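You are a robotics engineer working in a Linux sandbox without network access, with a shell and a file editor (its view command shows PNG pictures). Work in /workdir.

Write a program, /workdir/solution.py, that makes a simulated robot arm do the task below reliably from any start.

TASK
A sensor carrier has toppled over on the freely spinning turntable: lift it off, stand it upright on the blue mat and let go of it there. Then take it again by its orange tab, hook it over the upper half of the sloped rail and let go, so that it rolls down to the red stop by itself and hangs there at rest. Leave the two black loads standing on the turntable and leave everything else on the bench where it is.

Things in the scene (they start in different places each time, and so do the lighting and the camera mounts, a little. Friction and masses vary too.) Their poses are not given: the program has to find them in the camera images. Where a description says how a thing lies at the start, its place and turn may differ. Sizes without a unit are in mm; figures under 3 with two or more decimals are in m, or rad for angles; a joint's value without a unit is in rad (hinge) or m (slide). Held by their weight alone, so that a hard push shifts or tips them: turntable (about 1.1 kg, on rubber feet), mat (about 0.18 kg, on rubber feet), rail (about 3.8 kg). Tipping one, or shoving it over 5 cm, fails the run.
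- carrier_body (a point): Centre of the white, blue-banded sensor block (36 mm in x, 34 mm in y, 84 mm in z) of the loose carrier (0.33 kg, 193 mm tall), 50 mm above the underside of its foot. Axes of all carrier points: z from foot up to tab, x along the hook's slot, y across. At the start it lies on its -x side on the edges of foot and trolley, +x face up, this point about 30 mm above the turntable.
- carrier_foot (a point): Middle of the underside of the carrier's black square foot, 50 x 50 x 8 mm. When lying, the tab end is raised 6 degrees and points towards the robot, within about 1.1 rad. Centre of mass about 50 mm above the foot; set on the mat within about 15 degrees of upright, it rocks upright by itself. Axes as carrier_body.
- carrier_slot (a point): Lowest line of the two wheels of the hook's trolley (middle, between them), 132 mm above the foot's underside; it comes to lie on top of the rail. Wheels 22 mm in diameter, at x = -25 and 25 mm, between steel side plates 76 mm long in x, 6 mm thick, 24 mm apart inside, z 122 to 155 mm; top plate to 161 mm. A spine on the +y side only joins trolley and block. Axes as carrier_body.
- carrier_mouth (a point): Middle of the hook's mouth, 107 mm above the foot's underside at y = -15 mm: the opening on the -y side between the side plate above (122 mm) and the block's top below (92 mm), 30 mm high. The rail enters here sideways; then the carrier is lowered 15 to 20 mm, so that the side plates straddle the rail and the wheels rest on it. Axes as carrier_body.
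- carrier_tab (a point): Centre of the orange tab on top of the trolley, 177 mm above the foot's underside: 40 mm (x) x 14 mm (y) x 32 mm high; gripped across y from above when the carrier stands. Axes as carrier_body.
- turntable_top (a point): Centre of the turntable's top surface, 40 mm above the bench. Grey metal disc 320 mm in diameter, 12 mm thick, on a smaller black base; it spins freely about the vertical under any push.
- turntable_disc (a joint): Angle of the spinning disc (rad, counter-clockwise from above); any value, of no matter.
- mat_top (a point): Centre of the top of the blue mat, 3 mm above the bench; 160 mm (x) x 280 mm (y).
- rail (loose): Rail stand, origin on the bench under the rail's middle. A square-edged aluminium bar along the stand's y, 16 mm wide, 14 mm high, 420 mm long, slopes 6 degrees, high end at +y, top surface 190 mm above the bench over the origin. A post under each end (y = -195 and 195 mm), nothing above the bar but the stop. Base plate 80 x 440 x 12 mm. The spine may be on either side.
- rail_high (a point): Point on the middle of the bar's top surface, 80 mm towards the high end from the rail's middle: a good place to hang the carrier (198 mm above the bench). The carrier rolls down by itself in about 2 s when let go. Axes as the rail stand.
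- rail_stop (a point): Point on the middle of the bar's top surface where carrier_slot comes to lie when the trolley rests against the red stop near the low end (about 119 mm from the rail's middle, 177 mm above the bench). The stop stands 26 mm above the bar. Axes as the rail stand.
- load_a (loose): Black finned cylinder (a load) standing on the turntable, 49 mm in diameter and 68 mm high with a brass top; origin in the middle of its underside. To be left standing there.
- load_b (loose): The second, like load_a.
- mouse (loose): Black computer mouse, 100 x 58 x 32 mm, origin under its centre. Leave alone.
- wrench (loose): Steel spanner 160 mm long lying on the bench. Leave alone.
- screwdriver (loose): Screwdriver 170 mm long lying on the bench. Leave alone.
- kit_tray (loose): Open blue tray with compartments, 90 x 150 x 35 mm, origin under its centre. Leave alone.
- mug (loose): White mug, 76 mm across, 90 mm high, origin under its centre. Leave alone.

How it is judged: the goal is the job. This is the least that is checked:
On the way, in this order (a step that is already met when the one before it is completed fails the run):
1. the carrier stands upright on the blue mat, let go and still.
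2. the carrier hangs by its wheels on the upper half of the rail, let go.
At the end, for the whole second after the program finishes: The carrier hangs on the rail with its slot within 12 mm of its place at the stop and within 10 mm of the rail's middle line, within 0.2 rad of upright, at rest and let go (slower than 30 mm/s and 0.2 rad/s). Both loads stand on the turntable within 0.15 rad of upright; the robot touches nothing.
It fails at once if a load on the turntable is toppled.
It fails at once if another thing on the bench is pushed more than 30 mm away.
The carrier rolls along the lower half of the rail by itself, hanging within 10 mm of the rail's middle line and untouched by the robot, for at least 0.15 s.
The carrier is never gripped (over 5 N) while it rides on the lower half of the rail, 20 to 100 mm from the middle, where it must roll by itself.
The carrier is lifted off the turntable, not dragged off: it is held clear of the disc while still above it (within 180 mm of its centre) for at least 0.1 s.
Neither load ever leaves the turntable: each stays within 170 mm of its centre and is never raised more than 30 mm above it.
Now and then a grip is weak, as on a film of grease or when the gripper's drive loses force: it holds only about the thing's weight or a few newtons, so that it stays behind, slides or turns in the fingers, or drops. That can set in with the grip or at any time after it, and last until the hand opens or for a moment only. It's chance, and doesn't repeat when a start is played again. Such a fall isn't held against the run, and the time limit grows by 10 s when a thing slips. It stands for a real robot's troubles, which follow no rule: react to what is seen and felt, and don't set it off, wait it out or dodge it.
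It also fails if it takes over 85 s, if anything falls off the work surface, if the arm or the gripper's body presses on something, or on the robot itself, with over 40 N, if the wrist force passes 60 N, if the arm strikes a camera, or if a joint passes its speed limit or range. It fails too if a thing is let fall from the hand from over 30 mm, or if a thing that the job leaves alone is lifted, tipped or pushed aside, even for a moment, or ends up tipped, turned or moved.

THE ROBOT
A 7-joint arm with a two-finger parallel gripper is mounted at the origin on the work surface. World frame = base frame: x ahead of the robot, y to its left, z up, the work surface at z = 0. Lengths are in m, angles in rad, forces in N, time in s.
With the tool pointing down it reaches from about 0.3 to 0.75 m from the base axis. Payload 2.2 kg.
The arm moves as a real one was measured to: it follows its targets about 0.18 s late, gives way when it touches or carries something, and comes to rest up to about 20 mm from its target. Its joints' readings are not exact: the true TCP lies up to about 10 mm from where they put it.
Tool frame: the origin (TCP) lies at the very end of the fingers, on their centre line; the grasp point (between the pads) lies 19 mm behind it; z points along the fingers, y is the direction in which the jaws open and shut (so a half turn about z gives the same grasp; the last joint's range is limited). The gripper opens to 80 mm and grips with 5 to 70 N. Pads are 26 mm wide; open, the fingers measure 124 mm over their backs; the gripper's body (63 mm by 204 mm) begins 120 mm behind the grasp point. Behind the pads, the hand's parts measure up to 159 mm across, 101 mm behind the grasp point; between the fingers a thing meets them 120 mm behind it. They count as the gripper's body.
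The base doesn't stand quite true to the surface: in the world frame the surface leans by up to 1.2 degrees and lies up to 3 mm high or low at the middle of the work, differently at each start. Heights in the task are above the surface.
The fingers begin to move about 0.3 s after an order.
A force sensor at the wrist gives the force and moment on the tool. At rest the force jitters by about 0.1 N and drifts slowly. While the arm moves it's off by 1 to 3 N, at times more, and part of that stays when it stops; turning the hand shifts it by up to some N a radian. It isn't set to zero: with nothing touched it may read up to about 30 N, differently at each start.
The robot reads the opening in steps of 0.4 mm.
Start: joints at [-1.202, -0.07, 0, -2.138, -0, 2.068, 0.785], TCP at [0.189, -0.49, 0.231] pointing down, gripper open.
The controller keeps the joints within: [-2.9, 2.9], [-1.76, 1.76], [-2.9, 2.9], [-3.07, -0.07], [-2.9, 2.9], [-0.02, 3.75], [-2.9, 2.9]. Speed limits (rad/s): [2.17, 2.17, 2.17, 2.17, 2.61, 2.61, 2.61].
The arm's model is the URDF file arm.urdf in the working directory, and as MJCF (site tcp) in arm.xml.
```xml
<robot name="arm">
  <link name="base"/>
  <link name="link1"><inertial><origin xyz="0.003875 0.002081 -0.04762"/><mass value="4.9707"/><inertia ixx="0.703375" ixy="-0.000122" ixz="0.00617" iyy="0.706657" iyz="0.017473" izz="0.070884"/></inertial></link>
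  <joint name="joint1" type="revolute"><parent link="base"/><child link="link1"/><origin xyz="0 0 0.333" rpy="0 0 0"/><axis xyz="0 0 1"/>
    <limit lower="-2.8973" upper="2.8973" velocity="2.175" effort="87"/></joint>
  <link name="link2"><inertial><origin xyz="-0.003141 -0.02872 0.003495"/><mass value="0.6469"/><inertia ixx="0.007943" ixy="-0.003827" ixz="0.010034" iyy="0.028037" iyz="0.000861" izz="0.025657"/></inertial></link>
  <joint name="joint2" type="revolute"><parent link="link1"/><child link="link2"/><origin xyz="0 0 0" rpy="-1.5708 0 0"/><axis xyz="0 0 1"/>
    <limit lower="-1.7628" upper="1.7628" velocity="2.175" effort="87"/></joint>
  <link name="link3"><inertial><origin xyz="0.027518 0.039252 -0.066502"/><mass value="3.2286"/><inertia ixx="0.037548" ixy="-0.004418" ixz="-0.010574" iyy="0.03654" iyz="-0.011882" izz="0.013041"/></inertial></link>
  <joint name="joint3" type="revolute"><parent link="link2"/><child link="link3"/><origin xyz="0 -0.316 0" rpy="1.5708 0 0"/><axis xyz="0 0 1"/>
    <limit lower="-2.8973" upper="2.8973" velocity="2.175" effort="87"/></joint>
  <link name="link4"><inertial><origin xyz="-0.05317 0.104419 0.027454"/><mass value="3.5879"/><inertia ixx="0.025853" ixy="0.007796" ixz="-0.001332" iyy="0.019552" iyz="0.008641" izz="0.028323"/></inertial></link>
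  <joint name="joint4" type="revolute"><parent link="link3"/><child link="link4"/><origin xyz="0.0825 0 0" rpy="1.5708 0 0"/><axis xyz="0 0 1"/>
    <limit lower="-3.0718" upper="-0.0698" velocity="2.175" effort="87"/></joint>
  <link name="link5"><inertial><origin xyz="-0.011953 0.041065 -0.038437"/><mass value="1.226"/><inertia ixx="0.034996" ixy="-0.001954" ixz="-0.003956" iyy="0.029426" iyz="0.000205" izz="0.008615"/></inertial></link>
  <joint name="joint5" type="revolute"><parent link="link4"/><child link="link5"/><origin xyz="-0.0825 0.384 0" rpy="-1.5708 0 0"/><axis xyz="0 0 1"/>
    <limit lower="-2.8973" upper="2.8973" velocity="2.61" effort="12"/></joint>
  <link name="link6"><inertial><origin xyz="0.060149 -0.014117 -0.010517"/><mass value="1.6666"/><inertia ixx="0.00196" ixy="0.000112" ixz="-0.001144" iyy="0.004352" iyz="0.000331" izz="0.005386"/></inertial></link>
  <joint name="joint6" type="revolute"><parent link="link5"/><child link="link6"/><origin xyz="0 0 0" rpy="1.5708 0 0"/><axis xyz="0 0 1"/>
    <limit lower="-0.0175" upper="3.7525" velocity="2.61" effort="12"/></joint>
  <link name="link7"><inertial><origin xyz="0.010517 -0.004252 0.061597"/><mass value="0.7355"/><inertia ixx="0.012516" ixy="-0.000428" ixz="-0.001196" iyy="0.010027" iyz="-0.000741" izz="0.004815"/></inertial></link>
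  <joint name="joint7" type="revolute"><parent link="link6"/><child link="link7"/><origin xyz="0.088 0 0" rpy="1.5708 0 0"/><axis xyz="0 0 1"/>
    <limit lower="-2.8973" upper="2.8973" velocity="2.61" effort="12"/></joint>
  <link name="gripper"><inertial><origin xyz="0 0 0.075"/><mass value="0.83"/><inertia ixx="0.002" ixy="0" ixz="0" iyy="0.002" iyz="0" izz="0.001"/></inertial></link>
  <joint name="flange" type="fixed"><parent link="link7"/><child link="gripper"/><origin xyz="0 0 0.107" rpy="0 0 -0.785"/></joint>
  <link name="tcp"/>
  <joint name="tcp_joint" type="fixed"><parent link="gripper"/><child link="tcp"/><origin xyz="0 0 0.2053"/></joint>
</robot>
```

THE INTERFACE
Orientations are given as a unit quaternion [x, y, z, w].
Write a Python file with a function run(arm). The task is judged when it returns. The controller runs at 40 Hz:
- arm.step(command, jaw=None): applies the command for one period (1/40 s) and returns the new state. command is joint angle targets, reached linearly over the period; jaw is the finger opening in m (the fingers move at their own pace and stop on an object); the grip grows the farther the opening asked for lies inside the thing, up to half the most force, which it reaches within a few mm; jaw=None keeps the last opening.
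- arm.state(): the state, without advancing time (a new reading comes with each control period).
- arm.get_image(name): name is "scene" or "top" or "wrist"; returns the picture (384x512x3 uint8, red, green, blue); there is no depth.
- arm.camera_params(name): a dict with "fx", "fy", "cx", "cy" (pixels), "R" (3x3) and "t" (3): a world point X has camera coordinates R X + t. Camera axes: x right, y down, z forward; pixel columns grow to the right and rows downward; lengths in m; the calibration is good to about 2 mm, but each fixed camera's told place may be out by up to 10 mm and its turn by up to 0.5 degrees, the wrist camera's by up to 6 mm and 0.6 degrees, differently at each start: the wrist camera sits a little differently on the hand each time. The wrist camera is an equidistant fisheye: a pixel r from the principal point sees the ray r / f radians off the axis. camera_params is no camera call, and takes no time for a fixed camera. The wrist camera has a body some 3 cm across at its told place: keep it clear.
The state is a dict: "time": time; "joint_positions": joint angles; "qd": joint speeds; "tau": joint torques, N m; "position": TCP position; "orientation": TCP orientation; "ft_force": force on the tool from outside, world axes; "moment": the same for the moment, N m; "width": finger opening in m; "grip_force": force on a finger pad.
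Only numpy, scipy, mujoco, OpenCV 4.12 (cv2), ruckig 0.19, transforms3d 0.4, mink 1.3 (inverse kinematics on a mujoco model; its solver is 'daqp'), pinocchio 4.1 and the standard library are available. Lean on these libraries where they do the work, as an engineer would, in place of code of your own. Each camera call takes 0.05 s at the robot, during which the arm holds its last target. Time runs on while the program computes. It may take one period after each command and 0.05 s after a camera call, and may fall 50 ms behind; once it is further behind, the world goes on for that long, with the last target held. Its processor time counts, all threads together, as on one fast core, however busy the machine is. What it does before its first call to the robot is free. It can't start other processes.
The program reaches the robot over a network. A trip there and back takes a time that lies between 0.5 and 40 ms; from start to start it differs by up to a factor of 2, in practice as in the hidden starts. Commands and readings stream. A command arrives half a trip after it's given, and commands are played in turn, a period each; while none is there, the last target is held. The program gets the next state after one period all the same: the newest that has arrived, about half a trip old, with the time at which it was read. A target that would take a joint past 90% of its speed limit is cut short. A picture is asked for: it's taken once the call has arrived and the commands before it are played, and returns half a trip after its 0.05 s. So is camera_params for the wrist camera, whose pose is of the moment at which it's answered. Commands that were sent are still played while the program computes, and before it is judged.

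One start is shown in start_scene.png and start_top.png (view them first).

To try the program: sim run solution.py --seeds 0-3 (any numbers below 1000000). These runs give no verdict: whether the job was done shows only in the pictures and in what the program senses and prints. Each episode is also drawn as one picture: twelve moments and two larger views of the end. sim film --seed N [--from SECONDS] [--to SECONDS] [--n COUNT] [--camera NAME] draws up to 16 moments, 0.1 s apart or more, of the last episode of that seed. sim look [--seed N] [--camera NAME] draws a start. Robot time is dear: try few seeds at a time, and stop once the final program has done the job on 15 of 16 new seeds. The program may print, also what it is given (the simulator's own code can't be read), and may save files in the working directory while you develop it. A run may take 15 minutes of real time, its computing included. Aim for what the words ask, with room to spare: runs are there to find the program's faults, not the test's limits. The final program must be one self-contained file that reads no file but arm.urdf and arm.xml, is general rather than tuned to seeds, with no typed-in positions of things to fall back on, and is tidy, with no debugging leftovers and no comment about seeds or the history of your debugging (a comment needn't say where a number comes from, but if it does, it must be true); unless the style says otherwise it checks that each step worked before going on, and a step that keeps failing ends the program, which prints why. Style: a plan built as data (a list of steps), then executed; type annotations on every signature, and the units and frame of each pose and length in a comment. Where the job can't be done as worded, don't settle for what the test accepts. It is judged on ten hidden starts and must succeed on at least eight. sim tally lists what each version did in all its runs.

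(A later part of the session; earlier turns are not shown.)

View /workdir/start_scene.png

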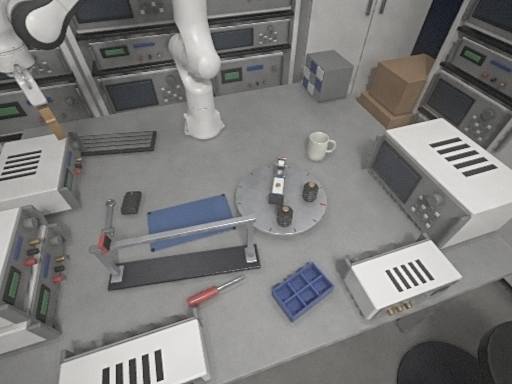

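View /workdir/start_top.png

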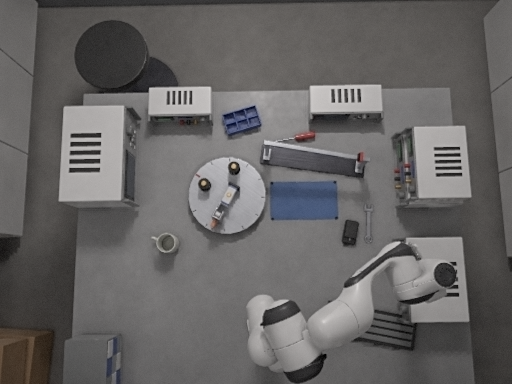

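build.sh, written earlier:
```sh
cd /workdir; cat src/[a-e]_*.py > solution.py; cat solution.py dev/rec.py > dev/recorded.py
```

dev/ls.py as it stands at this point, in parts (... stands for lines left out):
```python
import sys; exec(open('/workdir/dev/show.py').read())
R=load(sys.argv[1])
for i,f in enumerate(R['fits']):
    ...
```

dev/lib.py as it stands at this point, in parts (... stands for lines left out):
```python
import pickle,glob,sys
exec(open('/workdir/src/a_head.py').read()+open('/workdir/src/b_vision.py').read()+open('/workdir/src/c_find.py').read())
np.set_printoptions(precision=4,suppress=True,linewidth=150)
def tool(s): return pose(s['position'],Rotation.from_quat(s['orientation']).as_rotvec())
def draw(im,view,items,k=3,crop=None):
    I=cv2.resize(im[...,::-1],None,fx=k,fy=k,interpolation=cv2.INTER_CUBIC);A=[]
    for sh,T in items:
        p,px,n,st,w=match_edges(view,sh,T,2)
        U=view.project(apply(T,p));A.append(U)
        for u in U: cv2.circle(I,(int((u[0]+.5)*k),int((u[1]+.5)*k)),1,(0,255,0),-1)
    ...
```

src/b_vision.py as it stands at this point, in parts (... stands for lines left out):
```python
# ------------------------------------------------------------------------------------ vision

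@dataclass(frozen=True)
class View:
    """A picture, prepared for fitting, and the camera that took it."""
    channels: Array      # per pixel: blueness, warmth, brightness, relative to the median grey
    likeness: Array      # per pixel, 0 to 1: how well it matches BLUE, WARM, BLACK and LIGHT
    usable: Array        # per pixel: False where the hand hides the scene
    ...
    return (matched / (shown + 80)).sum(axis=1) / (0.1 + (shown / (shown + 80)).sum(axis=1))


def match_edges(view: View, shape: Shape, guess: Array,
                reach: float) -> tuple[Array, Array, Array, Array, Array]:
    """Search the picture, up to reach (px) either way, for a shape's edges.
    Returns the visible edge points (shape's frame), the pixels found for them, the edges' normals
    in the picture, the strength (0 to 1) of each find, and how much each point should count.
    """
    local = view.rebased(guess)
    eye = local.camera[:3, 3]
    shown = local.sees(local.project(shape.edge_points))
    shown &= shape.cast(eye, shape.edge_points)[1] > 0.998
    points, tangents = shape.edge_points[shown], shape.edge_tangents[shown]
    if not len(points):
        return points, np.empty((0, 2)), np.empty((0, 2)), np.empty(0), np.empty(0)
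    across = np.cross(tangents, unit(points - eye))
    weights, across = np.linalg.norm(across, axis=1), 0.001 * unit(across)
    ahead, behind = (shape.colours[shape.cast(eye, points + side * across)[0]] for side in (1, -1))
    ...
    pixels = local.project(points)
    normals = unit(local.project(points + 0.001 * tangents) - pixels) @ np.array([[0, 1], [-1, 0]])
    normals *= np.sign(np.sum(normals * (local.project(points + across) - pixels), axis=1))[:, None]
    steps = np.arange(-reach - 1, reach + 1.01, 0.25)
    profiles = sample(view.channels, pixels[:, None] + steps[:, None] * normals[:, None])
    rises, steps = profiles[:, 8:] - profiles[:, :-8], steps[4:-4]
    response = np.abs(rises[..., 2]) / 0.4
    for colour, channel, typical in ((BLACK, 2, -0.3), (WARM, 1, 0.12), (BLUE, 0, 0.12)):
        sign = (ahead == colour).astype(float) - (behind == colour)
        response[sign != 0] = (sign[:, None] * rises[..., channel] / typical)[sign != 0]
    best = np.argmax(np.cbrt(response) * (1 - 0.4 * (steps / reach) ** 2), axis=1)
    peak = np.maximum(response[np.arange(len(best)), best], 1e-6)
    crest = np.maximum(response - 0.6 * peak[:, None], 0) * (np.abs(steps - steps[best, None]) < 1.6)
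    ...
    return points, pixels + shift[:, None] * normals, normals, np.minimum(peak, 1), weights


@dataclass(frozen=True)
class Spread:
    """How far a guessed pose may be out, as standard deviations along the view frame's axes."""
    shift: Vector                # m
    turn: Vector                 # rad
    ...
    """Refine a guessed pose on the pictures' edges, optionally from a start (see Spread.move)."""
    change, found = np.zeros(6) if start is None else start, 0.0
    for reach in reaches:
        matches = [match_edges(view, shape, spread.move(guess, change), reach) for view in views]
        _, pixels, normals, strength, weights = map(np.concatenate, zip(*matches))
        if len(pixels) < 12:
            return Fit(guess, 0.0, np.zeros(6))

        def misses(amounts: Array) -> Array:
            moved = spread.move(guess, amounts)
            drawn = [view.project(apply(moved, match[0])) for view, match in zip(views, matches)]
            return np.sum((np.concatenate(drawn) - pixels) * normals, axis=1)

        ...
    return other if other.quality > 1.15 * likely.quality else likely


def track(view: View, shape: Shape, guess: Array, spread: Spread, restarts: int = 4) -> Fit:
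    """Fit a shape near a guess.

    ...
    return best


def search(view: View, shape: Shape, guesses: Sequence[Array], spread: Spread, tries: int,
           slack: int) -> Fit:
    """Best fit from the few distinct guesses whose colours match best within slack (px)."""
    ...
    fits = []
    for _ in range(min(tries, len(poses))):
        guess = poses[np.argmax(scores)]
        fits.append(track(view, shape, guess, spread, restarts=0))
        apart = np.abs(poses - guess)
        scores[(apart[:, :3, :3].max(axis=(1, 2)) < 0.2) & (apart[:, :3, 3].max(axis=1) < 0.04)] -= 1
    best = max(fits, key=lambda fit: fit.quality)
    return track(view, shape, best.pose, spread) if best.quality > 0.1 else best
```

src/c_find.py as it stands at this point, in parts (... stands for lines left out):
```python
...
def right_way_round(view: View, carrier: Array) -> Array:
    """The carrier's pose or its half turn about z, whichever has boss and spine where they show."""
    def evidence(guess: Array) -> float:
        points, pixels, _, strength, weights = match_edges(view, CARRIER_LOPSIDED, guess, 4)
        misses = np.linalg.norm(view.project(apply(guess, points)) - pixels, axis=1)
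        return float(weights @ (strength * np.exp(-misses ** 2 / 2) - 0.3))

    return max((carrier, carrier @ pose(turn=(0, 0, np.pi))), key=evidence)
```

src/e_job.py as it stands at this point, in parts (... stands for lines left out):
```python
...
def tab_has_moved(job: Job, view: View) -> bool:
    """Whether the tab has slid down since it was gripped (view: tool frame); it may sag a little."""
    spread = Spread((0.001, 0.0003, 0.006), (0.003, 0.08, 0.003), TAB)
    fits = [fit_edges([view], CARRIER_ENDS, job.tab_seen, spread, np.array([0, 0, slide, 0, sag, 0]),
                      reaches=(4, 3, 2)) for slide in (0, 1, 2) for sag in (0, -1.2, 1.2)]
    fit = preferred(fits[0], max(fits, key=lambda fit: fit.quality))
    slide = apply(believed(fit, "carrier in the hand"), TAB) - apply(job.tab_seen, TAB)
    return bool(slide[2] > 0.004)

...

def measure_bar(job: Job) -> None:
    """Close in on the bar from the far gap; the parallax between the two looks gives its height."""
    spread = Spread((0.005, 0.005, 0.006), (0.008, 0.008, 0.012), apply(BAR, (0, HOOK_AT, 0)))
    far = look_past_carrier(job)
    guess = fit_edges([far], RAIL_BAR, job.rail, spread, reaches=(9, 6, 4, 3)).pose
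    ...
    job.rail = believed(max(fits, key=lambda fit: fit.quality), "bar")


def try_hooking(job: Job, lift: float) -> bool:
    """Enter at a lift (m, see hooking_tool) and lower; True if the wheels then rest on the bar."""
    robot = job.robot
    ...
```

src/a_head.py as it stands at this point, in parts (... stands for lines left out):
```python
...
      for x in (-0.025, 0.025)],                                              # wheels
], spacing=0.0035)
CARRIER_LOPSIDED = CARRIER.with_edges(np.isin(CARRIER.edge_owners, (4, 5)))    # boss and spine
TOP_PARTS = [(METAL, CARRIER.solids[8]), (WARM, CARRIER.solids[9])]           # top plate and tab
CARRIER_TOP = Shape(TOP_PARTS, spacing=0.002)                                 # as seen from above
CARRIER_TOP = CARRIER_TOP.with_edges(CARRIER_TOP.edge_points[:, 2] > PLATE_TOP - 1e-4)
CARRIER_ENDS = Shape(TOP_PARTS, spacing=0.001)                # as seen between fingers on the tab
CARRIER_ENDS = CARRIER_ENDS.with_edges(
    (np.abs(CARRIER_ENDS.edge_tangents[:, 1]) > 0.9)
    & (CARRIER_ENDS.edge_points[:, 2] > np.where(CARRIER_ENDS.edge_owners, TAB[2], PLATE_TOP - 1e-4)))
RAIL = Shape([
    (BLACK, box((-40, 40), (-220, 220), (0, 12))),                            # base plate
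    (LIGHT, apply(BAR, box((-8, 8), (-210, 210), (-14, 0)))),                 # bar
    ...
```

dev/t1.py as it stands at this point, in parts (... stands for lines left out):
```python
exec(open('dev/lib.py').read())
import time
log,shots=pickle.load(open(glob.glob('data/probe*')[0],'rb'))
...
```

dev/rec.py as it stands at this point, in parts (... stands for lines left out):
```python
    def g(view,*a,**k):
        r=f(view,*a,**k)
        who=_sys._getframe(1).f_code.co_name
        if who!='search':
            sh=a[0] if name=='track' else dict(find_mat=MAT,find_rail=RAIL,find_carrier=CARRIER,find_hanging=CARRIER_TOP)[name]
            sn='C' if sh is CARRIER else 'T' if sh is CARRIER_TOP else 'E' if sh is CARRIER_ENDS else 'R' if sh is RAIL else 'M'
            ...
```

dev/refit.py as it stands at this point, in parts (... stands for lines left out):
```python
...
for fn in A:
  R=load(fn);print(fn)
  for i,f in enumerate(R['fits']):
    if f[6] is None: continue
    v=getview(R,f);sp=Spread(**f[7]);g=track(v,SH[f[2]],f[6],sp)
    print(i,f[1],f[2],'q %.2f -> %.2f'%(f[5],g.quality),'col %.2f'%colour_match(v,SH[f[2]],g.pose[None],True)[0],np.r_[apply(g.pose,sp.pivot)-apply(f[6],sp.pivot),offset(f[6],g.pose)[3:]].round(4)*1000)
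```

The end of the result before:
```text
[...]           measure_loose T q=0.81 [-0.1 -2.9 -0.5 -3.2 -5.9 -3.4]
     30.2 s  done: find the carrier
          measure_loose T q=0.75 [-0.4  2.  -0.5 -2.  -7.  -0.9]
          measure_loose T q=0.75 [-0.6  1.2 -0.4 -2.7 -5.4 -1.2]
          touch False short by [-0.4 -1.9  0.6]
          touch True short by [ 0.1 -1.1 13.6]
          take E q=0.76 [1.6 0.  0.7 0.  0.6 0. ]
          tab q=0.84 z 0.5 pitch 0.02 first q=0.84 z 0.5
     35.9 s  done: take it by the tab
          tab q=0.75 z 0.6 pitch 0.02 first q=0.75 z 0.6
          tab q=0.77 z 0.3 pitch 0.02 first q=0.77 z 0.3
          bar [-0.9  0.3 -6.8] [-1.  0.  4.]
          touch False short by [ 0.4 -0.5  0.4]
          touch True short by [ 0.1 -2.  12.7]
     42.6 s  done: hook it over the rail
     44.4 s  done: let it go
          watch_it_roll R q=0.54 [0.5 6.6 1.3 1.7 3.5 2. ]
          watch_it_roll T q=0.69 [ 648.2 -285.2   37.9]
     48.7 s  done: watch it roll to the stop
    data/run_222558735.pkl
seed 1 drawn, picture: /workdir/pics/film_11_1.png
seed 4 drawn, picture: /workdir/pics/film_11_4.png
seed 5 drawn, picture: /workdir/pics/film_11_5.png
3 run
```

```bash
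cd /workdir; cat > dev/t9.py <<'E'
import sys; exec(open('/workdir/dev/show.py').read())
def shotview(R,k,M):
    n,im,c,s=R['shots'][k];v=View.of(im,c,True).rebased(tool(s));v=replace(v,camera=M@v.camera)
    return replace(v,usable=hand_mask(v,s['width']),camera=tool(s)@v.camera)
def barviews(R,b):
    k,a,r,held,M=b;V=[]
    for j in (k-1,k):
        v=shotview(R,j,M);h=(~v.usable).astype(np.uint8);cover(h,v.project(apply(tool(R['shots'][j][3])@held,CARRIER.edge_points)));V.append(replace(v,usable=h==0))
    return V
if sys.argv[0].endswith('t9.py'):
  out=[]
  for fn in sys.argv[1:]:
    R=load(fn);b=R['bar'][0]
    for j,v in zip((b[0]-1,b[0]),barviews(R,b)): out.append(draw(R['shots'][j][1],v,[(RAIL_BAR,b[2])],4,(450,1000)))
  cv2.imwrite('m2.png',np.hstack(out))
E
python dev/t9.py data/run_222547099.pkl data/run_222558735.pkl; python dev/ls.py data/run_222568091.pkl | sed -n 11,15p;  python dev/show.py data/run_222568091.pkl 12 13
```

View /workdir/m.png

View /workdir/m2.png

```text
10 stand_on_mat C t=19.0 q=0.48 [ 506.6 -187.4    9.2] [ 0.  1. -0.] [0.003 0.001 1.   ]
11 measure_loose T t=21.9 q=0.65 [ 500.6 -198.4    8.9] [ 0.01  1.   -0.01] [0.003 0.007 1.   ]
12 measure_loose T t=22.8 q=0.59 [ 501.8 -197.6    6.8] [ 0.    1.   -0.01] [-0.003  0.008  1.   ]
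13 take E t=25.5 q=0.05 [  0.1   0.  162.4] [ 1.  0. -0.] [-0.001 -0.    -1.   ]
14 measure_loose T t=29.8 q=0.54 [ 503.7 -198.5    7. ] [-0.01  1.   -0.  ] [-0.005  0.005  1.   ]
```

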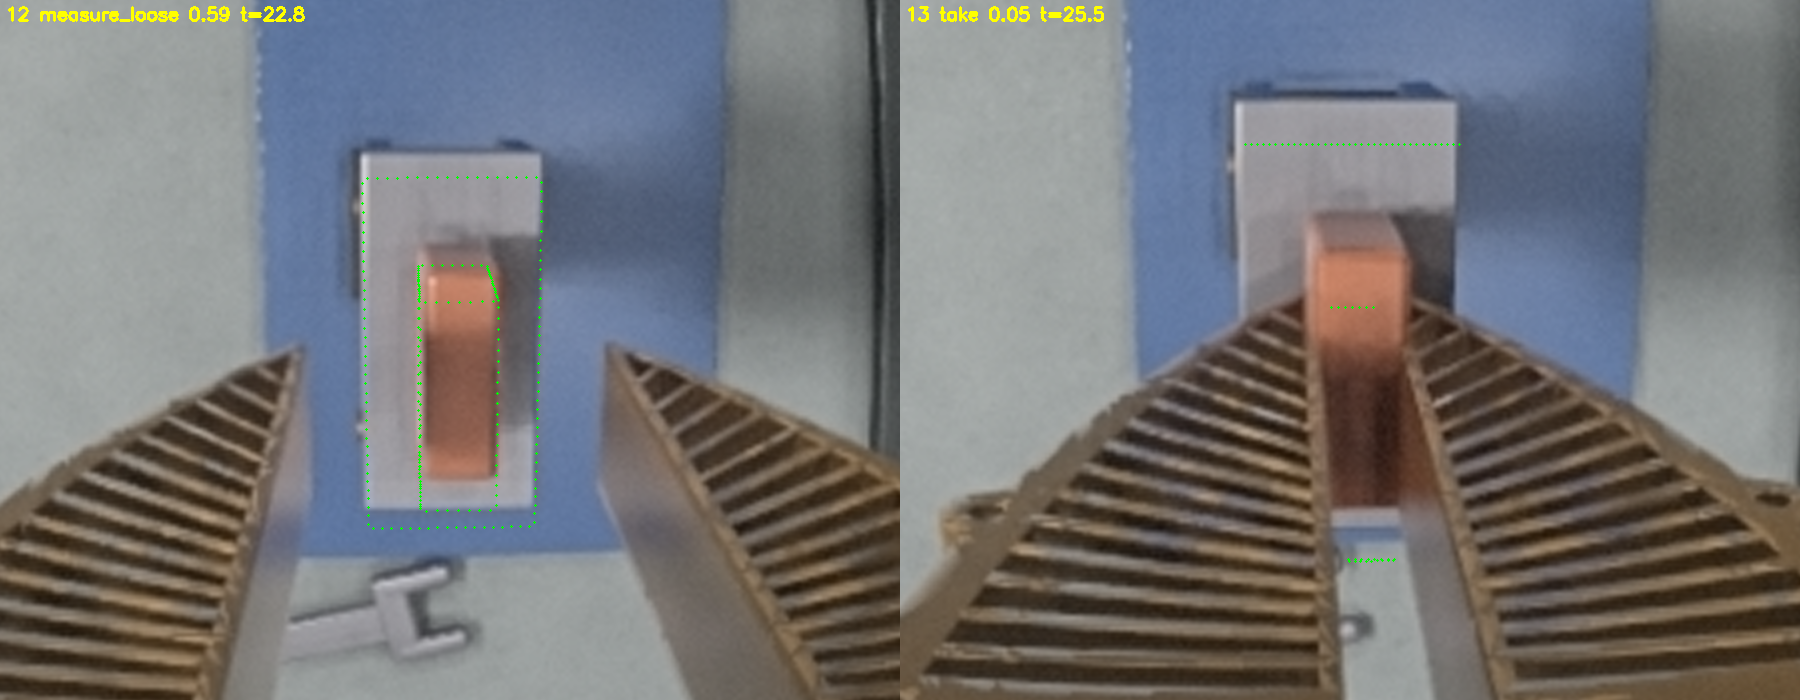

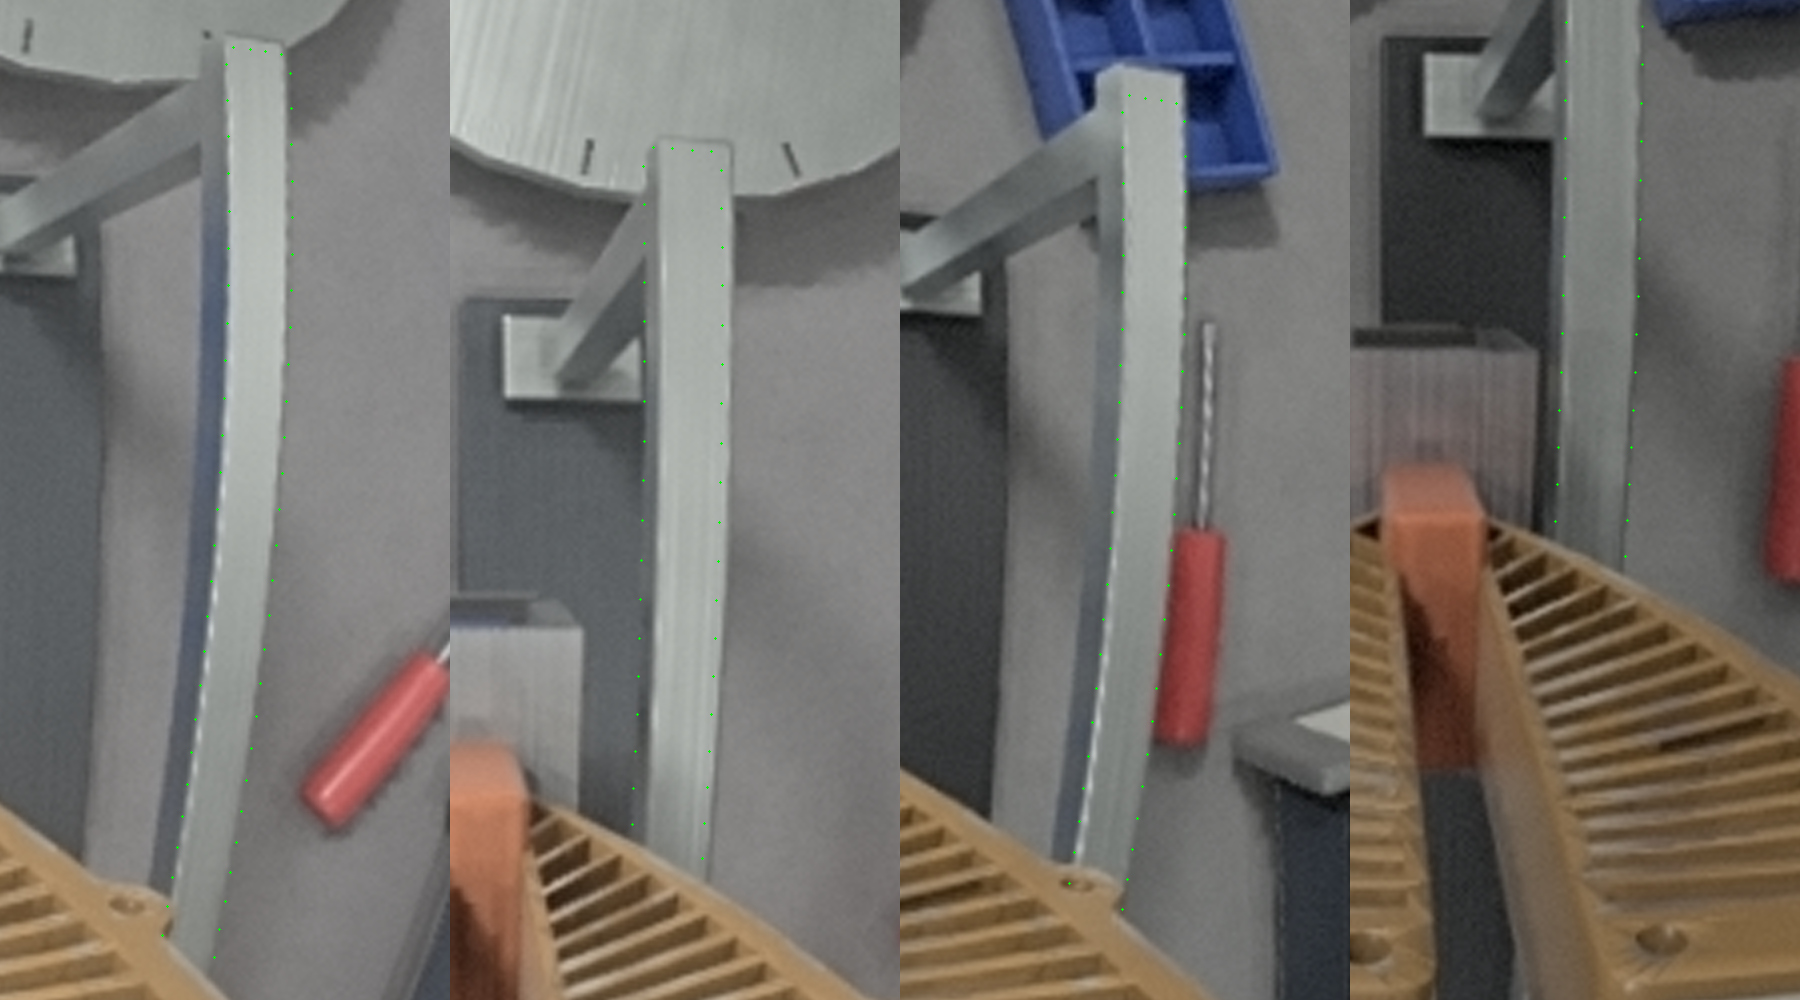

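```bash
cd /workdir; python - <<'E'
exec(open('dev/ed.py').read())
between('src/b_vision.py','def match_edges','    local = view.rebased(guess)','''@dataclass(frozen=True)
class Edges:
    """A shape's visible edge samples, and how much the picture looks like each edge near it."""
    points: Array      # m, shape's frame
    pixels: Array      # where the guessed pose puts them
    normals: Array     # of the edges, in the picture
    weights: Array     # how much each sample should count
    steps: Array       # px along the normals
    response: Array    # per sample and step; 1 for a typical edge of the right colours

    def matches(self) -> tuple[Array, Array]:
        """The pixel found for each sample, near ones preferred, and its strength (0 to 1)."""
        steps, response = self.steps, self.response
        best = np.argmax(np.cbrt(response) * (1 - 0.4 * (steps / steps[-1]) ** 2), axis=1)
        peak = np.maximum(response[np.arange(len(best)), best], 1e-6)
        crest = (response - 0.6 * peak[:, None]).clip(min=0) * (np.abs(steps - steps[best, None]) < 1.6)
        shift = crest @ steps / (crest.sum(axis=1) + 1e-9)
        return self.pixels + shift[:, None] * self.normals, np.minimum(peak, 1)


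def probe_edges(view: View, shape: Shape, guess: Array, reach: float) -> Edges:
    """Search the picture across a shape's edges, up to reach (px) either way."""
    steps = np.arange(-reach - 1, reach + 1.01, 0.25)
''')
between('src/b_vision.py','        return points, np.empty((0, 2))','    across = np.cross','''        return Edges(points, np.empty((0, 2)), np.empty((0, 2)), np.empty(0), steps[4:-4],
                     np.empty((0, len(steps) - 8)))
''')
sub('src/b_vision.py',("    steps = np.arange(-reach - 1, reach + 1.01, 0.25)\n    profiles","    profiles"),("rises, steps = profiles[:, 8:] - profiles[:, :-8], steps[4:-4]","rises = profiles[:, 8:] - profiles[:, :-8]"))
between('src/b_vision.py','    best = np.argmax(np.cbrt(response) * (1 - 0.4 * (steps / reach)','\n\n@dataclass(frozen=True)\nclass Spread','''    return Edges(points, pixels, normals, weights, steps[4:-4], response)
''')
sub('src/b_vision.py',('''        matches = [match_edges(view, shape, spread.move(guess, change), reach) for view in views]
        _, pixels, normals, strength, weights = map(np.concatenate, zip(*matches))
''','''        probes = [probe_edges(view, shape, spread.move(guess, change), reach) for view in views]
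        pixels, strength, normals, weights = map(np.concatenate, zip(
            *((*edges.matches(), edges.normals, edges.weights) for edges in probes)))
'''),("view.project(apply(moved, match[0])) for view, match in zip(views, matches)","view.project(apply(moved, edges.points)) for view, edges in zip(views, probes)"))
between('src/b_vision.py','def track(','def search(','''def scan_colours(view: View, shape: Shape, guess: Array, spread: Spread) -> Array:
    """The change to a guess (see Spread.move) at which the shape's colours match best."""
    random, centre = np.random.default_rng(0), np.zeros(6)
    for scale, slack in ((1.2, 3), (0.5, 2), (0.25, 1)):
        amounts = centre + scale * random.standard_normal((120, 6))
        scores = colour_match(view.lenient(slack), shape, spread.move(guess, amounts))
        centre = amounts[np.argsort(0.003 * np.sum(amounts ** 2, axis=1) - scores)[:4]].mean(axis=0)
    return centre


def scan_edges(views: Sequence[View], shape: Shape, guess: Array, spread: Spread,
               start: Array) -> Array:
    """The change to a guess, near start (see Spread.move), that lays most edges on edges at once.

    Unlike fit_edges, it is not led astray by a neighbouring edge.
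    """
    reach, poses = 14, spread.move(guess, start + 0.1 * np.eye(7, 6))
    slopes, tables = [], []
    for view in views:
        edges = probe_edges(view, shape, poses[6], reach)
        slopes.append([10 * np.sum((view.project(apply(moved, edges.points)) - edges.pixels)
                                   * edges.normals, axis=1) for moved in poses[:6]])
        tables.append(np.tanh(edges.response.clip(min=0)) * edges.weights[:, None])
    slopes, table = np.hstack(slopes), np.vstack(tables).astype(np.float32)
    if not len(table):
        return start
    random, best = np.random.default_rng(0), np.tile(start, (20, 1))
    rows = np.broadcast_to(np.arange(len(table)), (500, len(table)))
    for scale, blur in ((1.0, 1.5), (0.5, 1.0), (0.3, 0.7), (0.15, 0.4), (0.08, 0.2)):
        amounts = np.vstack([best, np.tile(best, (24, 1)) + scale * random.standard_normal((480, 6))])
        columns = 4 * (reach + (amounts - start) @ slopes)
        hits = sample(cv2.GaussianBlur(table, (31, 1), 4 * blur), np.dstack([columns, rows]))
        best = amounts[np.argsort(-hits.sum(axis=1) * plausibility(amounts))[:20]]
    return best[0]


def plausibility(amounts: Array) -> Array:
    """Factor (0 to 1) that counts mildly against a large change to a guess (see Spread.move)."""
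    return np.exp(-0.008 * np.sum(amounts ** 2, axis=-1))


def track(views: Sequence[View], shape: Shape, guess: Array, spread: Spread) -> Fit:
    """Fit a shape near a guess, from several starts so as not to settle on the wrong edges."""
    def merit(fit: Fit) -> float:
        return fit.quality * plausibility(fit.change)

    def rescanned(start: Array) -> Fit:
        start = scan_edges(views, shape, guess, spread, start)
        return fit_edges(views, shape, guess, spread, start, reaches=(3, 2, 2))

    plain = fit_edges(views, shape, guess, spread, scan_colours(views[-1], shape, guess, spread))
    return max(plain, rescanned(plain.change), rescanned(np.zeros(6)), key=merit)


''')
sub('src/b_vision.py',("fits.append(track(view, shape, guess, spread, restarts=0))","fits.append(fit_edges([view], shape, guess, spread, scan_colours(view, shape, guess, spread)))"),
("return track(view, shape, best.pose, spread) if best.quality > 0.1 else best","return track([view], shape, best.pose, spread) if best.quality > 0.08 else best"))
sub('src/c_find.py',('''        points, pixels, _, strength, weights = match_edges(view, CARRIER_LOPSIDED, guess, 4)
        misses = np.linalg.norm(view.project(apply(guess, points)) - pixels, axis=1)
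        return float(weights @ (strength * np.exp(-misses ** 2 / 2) - 0.3))''','''        edges = probe_edges(view, CARRIER_LOPSIDED, guess, reach=4)
        pixels, strength = edges.matches()
        hits = strength * np.exp(-np.sum((pixels - edges.pixels) ** 2, axis=1) / 2)
        return float(edges.weights @ (hits - 0.3))'''))
import re
s=open('src/e_job.py').read()
s=re.sub(r'track\((view|job\.robot\.look\(\)|robot\.look\(\)\.rebased\(robot\.tool\)),',r'track([\1],',s)
open('src/e_job.py','w').write(s)
between('src/e_job.py','    spread = Spread((0.005, 0.005, 0.006)','def try_hooking','''    spread = Spread((0.005, 0.005, 0.008), (0.01, 0.008, 0.012), apply(BAR, (0, HOOK_AT, 0)))
    far = look_past_carrier(job)
    job.robot.move(hooking_tool(job, NEAR_GAP, ENTRY_LIFT))
    job.rail = believed(track([far, look_past_carrier(job)], RAIL_BAR, job.rail, spread), "bar")


''')
between('src/e_job.py','    fits = [fit_edges([view], CARRIER_ENDS','    slide = apply','''    fit = preferred(fit_edges([view], CARRIER_ENDS, job.tab_seen, spread, reaches=(3, 2, 2)),
                    track([view], CARRIER_ENDS, job.tab_seen, spread))
''')
sub('src/a_head.py',("CARRIER_TOP.with_edges(CARRIER_TOP.edge_points[:, 2] > PLATE_TOP - 1e-4)","top_edges(TOP_PARTS, spacing=0.002)"))
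between('src/a_head.py','TOP_PARTS =','RAIL = Shape','''TOP_PARTS = Shape([(METAL, CARRIER.solids[8]), (WARM, CARRIER.solids[9])], spacing=0.0015)
CARRIER_TOP = TOP_PARTS.with_edges(          # the tops of top plate and tab: clear from above
    TOP_PARTS.edge_points[:, 2] > np.array([PLATE_TOP, 0.193])[TOP_PARTS.edge_owners] - 1e-4)
CARRIER_ENDS = CARRIER_TOP.with_edges(       # their short edges: clear with the tab in the fingers
    np.abs(CARRIER_TOP.edge_tangents[:, 1]) > 0.9)
''')
sub('dev/lib.py',("p,px,n,st,w=match_edges(view,sh,T,2)","p=probe_edges(view,sh,T,2).points"))
sub('dev/rec.py',("        if who!='search':","        if name=='track': view=view[-1]\n        if who not in('search','measure_bar','tab_has_moved'):"))
sub('dev/refit.py',("track(v,","track([v],"),("    if f[6] is None: continue","    if f[6] is None or (f[1].endswith('hold') and f[7]['pivot'][2]>.14) or f[1]=='watch_it_roll' and f[2]=='C': continue\n    import time;t0=time.time()"),(".round(4)*1000)",".round(4)*1000,round(time.time()-t0,2))"))
E
sh build.sh; python dev/refit.py data/run_222568091.pkl data/run_222547099.pkl data/run_222558735.pkl; cat > dev/t10.py <<'E'
exec(open('/workdir/dev/t9.py').read())
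for fn in sorted(glob.glob('data/run*')):
    R=load(fn)
    for b in R.get('bar',[]):
        p=apply(BAR,(0,HOOK_AT,0));V=barviews(R,b);o=[]
        for dz in (0,.006,-.006):
            f=track(V,RAIL_BAR,nudged(b[1],(dz/2,0,dz)),Spread((0.005, 0.005, 0.008), (0.01, 0.008, 0.012),p));o+=[round(f.quality,2),(1000*(apply(f.pose,p)-apply(b[2],p))).round(1)]
        print(fn,*o)
E
python dev/t10.py
```

```text
data/run_222568091.pkl
3 survey R q 0.52 -> 0.52 col 0.77 [ 0.9  2.   0.8 -0.2  6.1  0.9] 0.12
6 measure_loose C q 0.56 -> 0.56 col 0.81 [ -4.8   7.   -0.3 -10.    8.8  22.2] 0.15
7 measure_loose C q 0.59 -> 0.57 col 0.88 [-0.5 -0.2  0.  -4.9  1.5  1.7] 0.14
8 block_has_moved C q 0.63 -> 0.63 col 0.87 [-1.  -0.3 -0.3 -0.  -3.2 -2.6] 0.1
9 block_has_moved C q 0.49 -> 0.49 col 0.74 [ 0.4 -0.2 -0.3 -0.2  0.4 -1.7] 0.1
10 stand_on_mat C q 0.48 -> 0.48 col 0.74 [ 2.6 -0.9  1.4  0.7  1.   1.1] 0.14
11 measure_loose T q 0.65 -> 0.76 col 0.86 [-5.9 -5.3 -1.  -1.5  9.3 -9.1] 0.09
12 measure_loose T q 0.59 -> 0.74 col 0.84 [ 0.   6.  -1.2  0.3  6.4  2.3] 0.09
13 take E q 0.05 -> 0.69 col 0.81 [ 7.  -0.   0.7 -0.   0.2  0. ] 0.06
14 measure_loose T q 0.54 -> 0.73 col 0.85 [-0.   4.2 -0.5 -1.9  8.2 -3.4] 0.09
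15 measure_loose T q 0.56 -> 0.65 col 0.84 [-1.6  5.7  0.2 -4.3  5.4 -5.8] 0.1
16 measure_loose T q 0.53 -> 0.68 col 0.82 [-0.   4.6 -0.8  0.3  6.1 -8.3] 0.09
17 take E q 0.04 -> 0.69 col 0.80 [ 6.8 -0.   0.5 -0.   0.3  0. ] 0.06
18 measure_loose T q 0.55 -> 0.73 col 0.85 [ 0.5  3.9  0.  -1.6  7.  -6.8] 0.09
19 measure_loose T q 0.54 -> 0.65 col 0.84 [ -1.8   5.8   0.4  -4.6   5.6 -12.1] 0.1
20 measure_loose T q 0.56 -> 0.72 col 0.83 [-0.1  4.7 -1.5  1.   6.3 -5.3] 0.08
21 take E q 0.03 -> 0.69 col 0.81 [ 6.1 -0.   0.9 -0.   0.1  0. ] 0.06
22 measure_loose T q 0.56 -> 0.73 col 0.84 [ 0.1  3.1  0.  -1.6  7.2 -7.3] 0.08
23 measure_loose T q 0.54 -> 0.65 col 0.83 [ -1.4   5.8  -0.1  -4.8   4.9 -15.1] 0.11
24 measure_loose T q 0.56 -> 0.71 col 0.82 [ -0.1   4.5  -2.    0.7   6.9 -11.2] 0.08
25 take E q 0.03 -> 0.71 col 0.81 [ 6.2 -0.   0.9 -0.   0.1  0. ] 0.07
data/run_222547099.pkl
3 survey R q 0.29 -> 0.29 col 0.44 [ 0.7 -0.8  0.  -0.1 -0.2 -1. ] 0.1
6 measure_loose C q 0.57 -> 0.56 col 0.80 [-7.4  8.4 -2.8 10.6  8.9 14.2] 0.14
7 measure_loose C q 0.51 -> 0.51 col 0.78 [-0.2  0.2 -0.3  4.8  0.1 -8.4] 0.13
8 block_has_moved C q 0.53 -> 0.53 col 0.79 [-0.1  0.  -0.2  0.7  2.5  0.2] 0.1
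9 block_has_moved C q 0.57 -> 0.57 col 0.85 [ 0.4 -0.1 -0.  -0.3  2.2  1.1] 0.09
10 stand_on_mat C q 0.51 -> 0.51 col 0.75 [  4.3  -1.5   1.3   1.5   7.6 -19. ] 0.12
11 measure_loose T q 0.70 -> 0.68 col 0.87 [ -6.2  -6.4  -2.2  -3.7   1.2 -21.3] 0.09
12 measure_loose T q 0.71 -> 0.67 col 0.87 [ 0.2  1.4 -2.2 -2.5  1.6  4.5] 0.09
13 take E q 0.75 -> 0.73 col 0.84 [ 1.5  0.   1.9  0.  -0.1 -0. ] 0.06
14 watch_it_roll R q 0.28 -> 0.28 col 0.45 [-1.3  0.4 -0.1  0.  -0.  -1.4] 0.09
data/run_222558735.pkl
3 survey R q 0.71 -> 0.71 col 0.93 [ 1.5 -1.9 -0.8 -0.9 -1.8 -1.6] 0.09
6 measure_loose C q 0.63 -> 0.63 col 0.89 [-4.3  6.   0.4  2.1  1.6 16.5] 0.13
7 measure_loose C q 0.60 -> 0.60 col 0.86 [-0.9 -0.2 -0.4 -0.1  1.8  0.8] 0.12
8 block_has_moved C q 0.63 -> 0.63 col 0.86 [-0.6 -0.1 -0.3 -0.7 -0.5  0. ] 0.1
9 block_has_moved C q 0.55 -> 0.53 col 0.81 [-0.2 -0.2  0.4 -0.7  0.4  0. ] 0.11
10 stand_on_mat C q 0.48 -> 0.48 col 0.74 [ -0.   -0.9   1.4   0.2 -21.    3.5] 0.13
11 measure_loose T q 0.76 -> 0.79 col 0.88 [-4.7 -6.9 -0.7 -3.1 -2.4 -0.6] 0.08
12 measure_loose T q 0.74 -> 0.78 col 0.88 [-0.5  0.9 -1.8 -2.3 -3.2 -0.5] 0.09
13 take E q 0.77 -> 0.75 col 0.87 [1.5 0.  1.4 0.  0.3 0. ] 0.06
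14 measure_loose T q 0.81 -> 0.81 col 0.89 [-0.2 -2.7 -0.2 -3.6 -3.  -4. ] 0.08
15 measure_loose T q 0.75 -> 0.74 col 0.88 [-0.5  2.1 -0.1 -2.  -2.  -4.9] 0.08
16 measure_loose T q 0.75 -> 0.78 col 0.88 [-0.8  1.6  0.2 -2.5 -1.7 -3.5] 0.08
17 take E q 0.76 -> 0.75 col 0.87 [1.6 0.  0.8 0.  0.3 0. ] 0.06
18 watch_it_roll R q 0.54 -> 0.54 col 0.73 [0.5 6.7 1.2 1.7 3.5 1.9] 0.09
data/run_222547099.pkl 0.25 [-2.3 -0.5  4.8] 0.24 [-3.  -1.3  6.8] 0.26 [-2.   0.   3.1]
data/run_222558735.pkl 0.59 [-0.4  0.3  1.2] 0.56 [-0.4  1.2  1.9] 0.6 [-0.6 -0.6  0.8]
```

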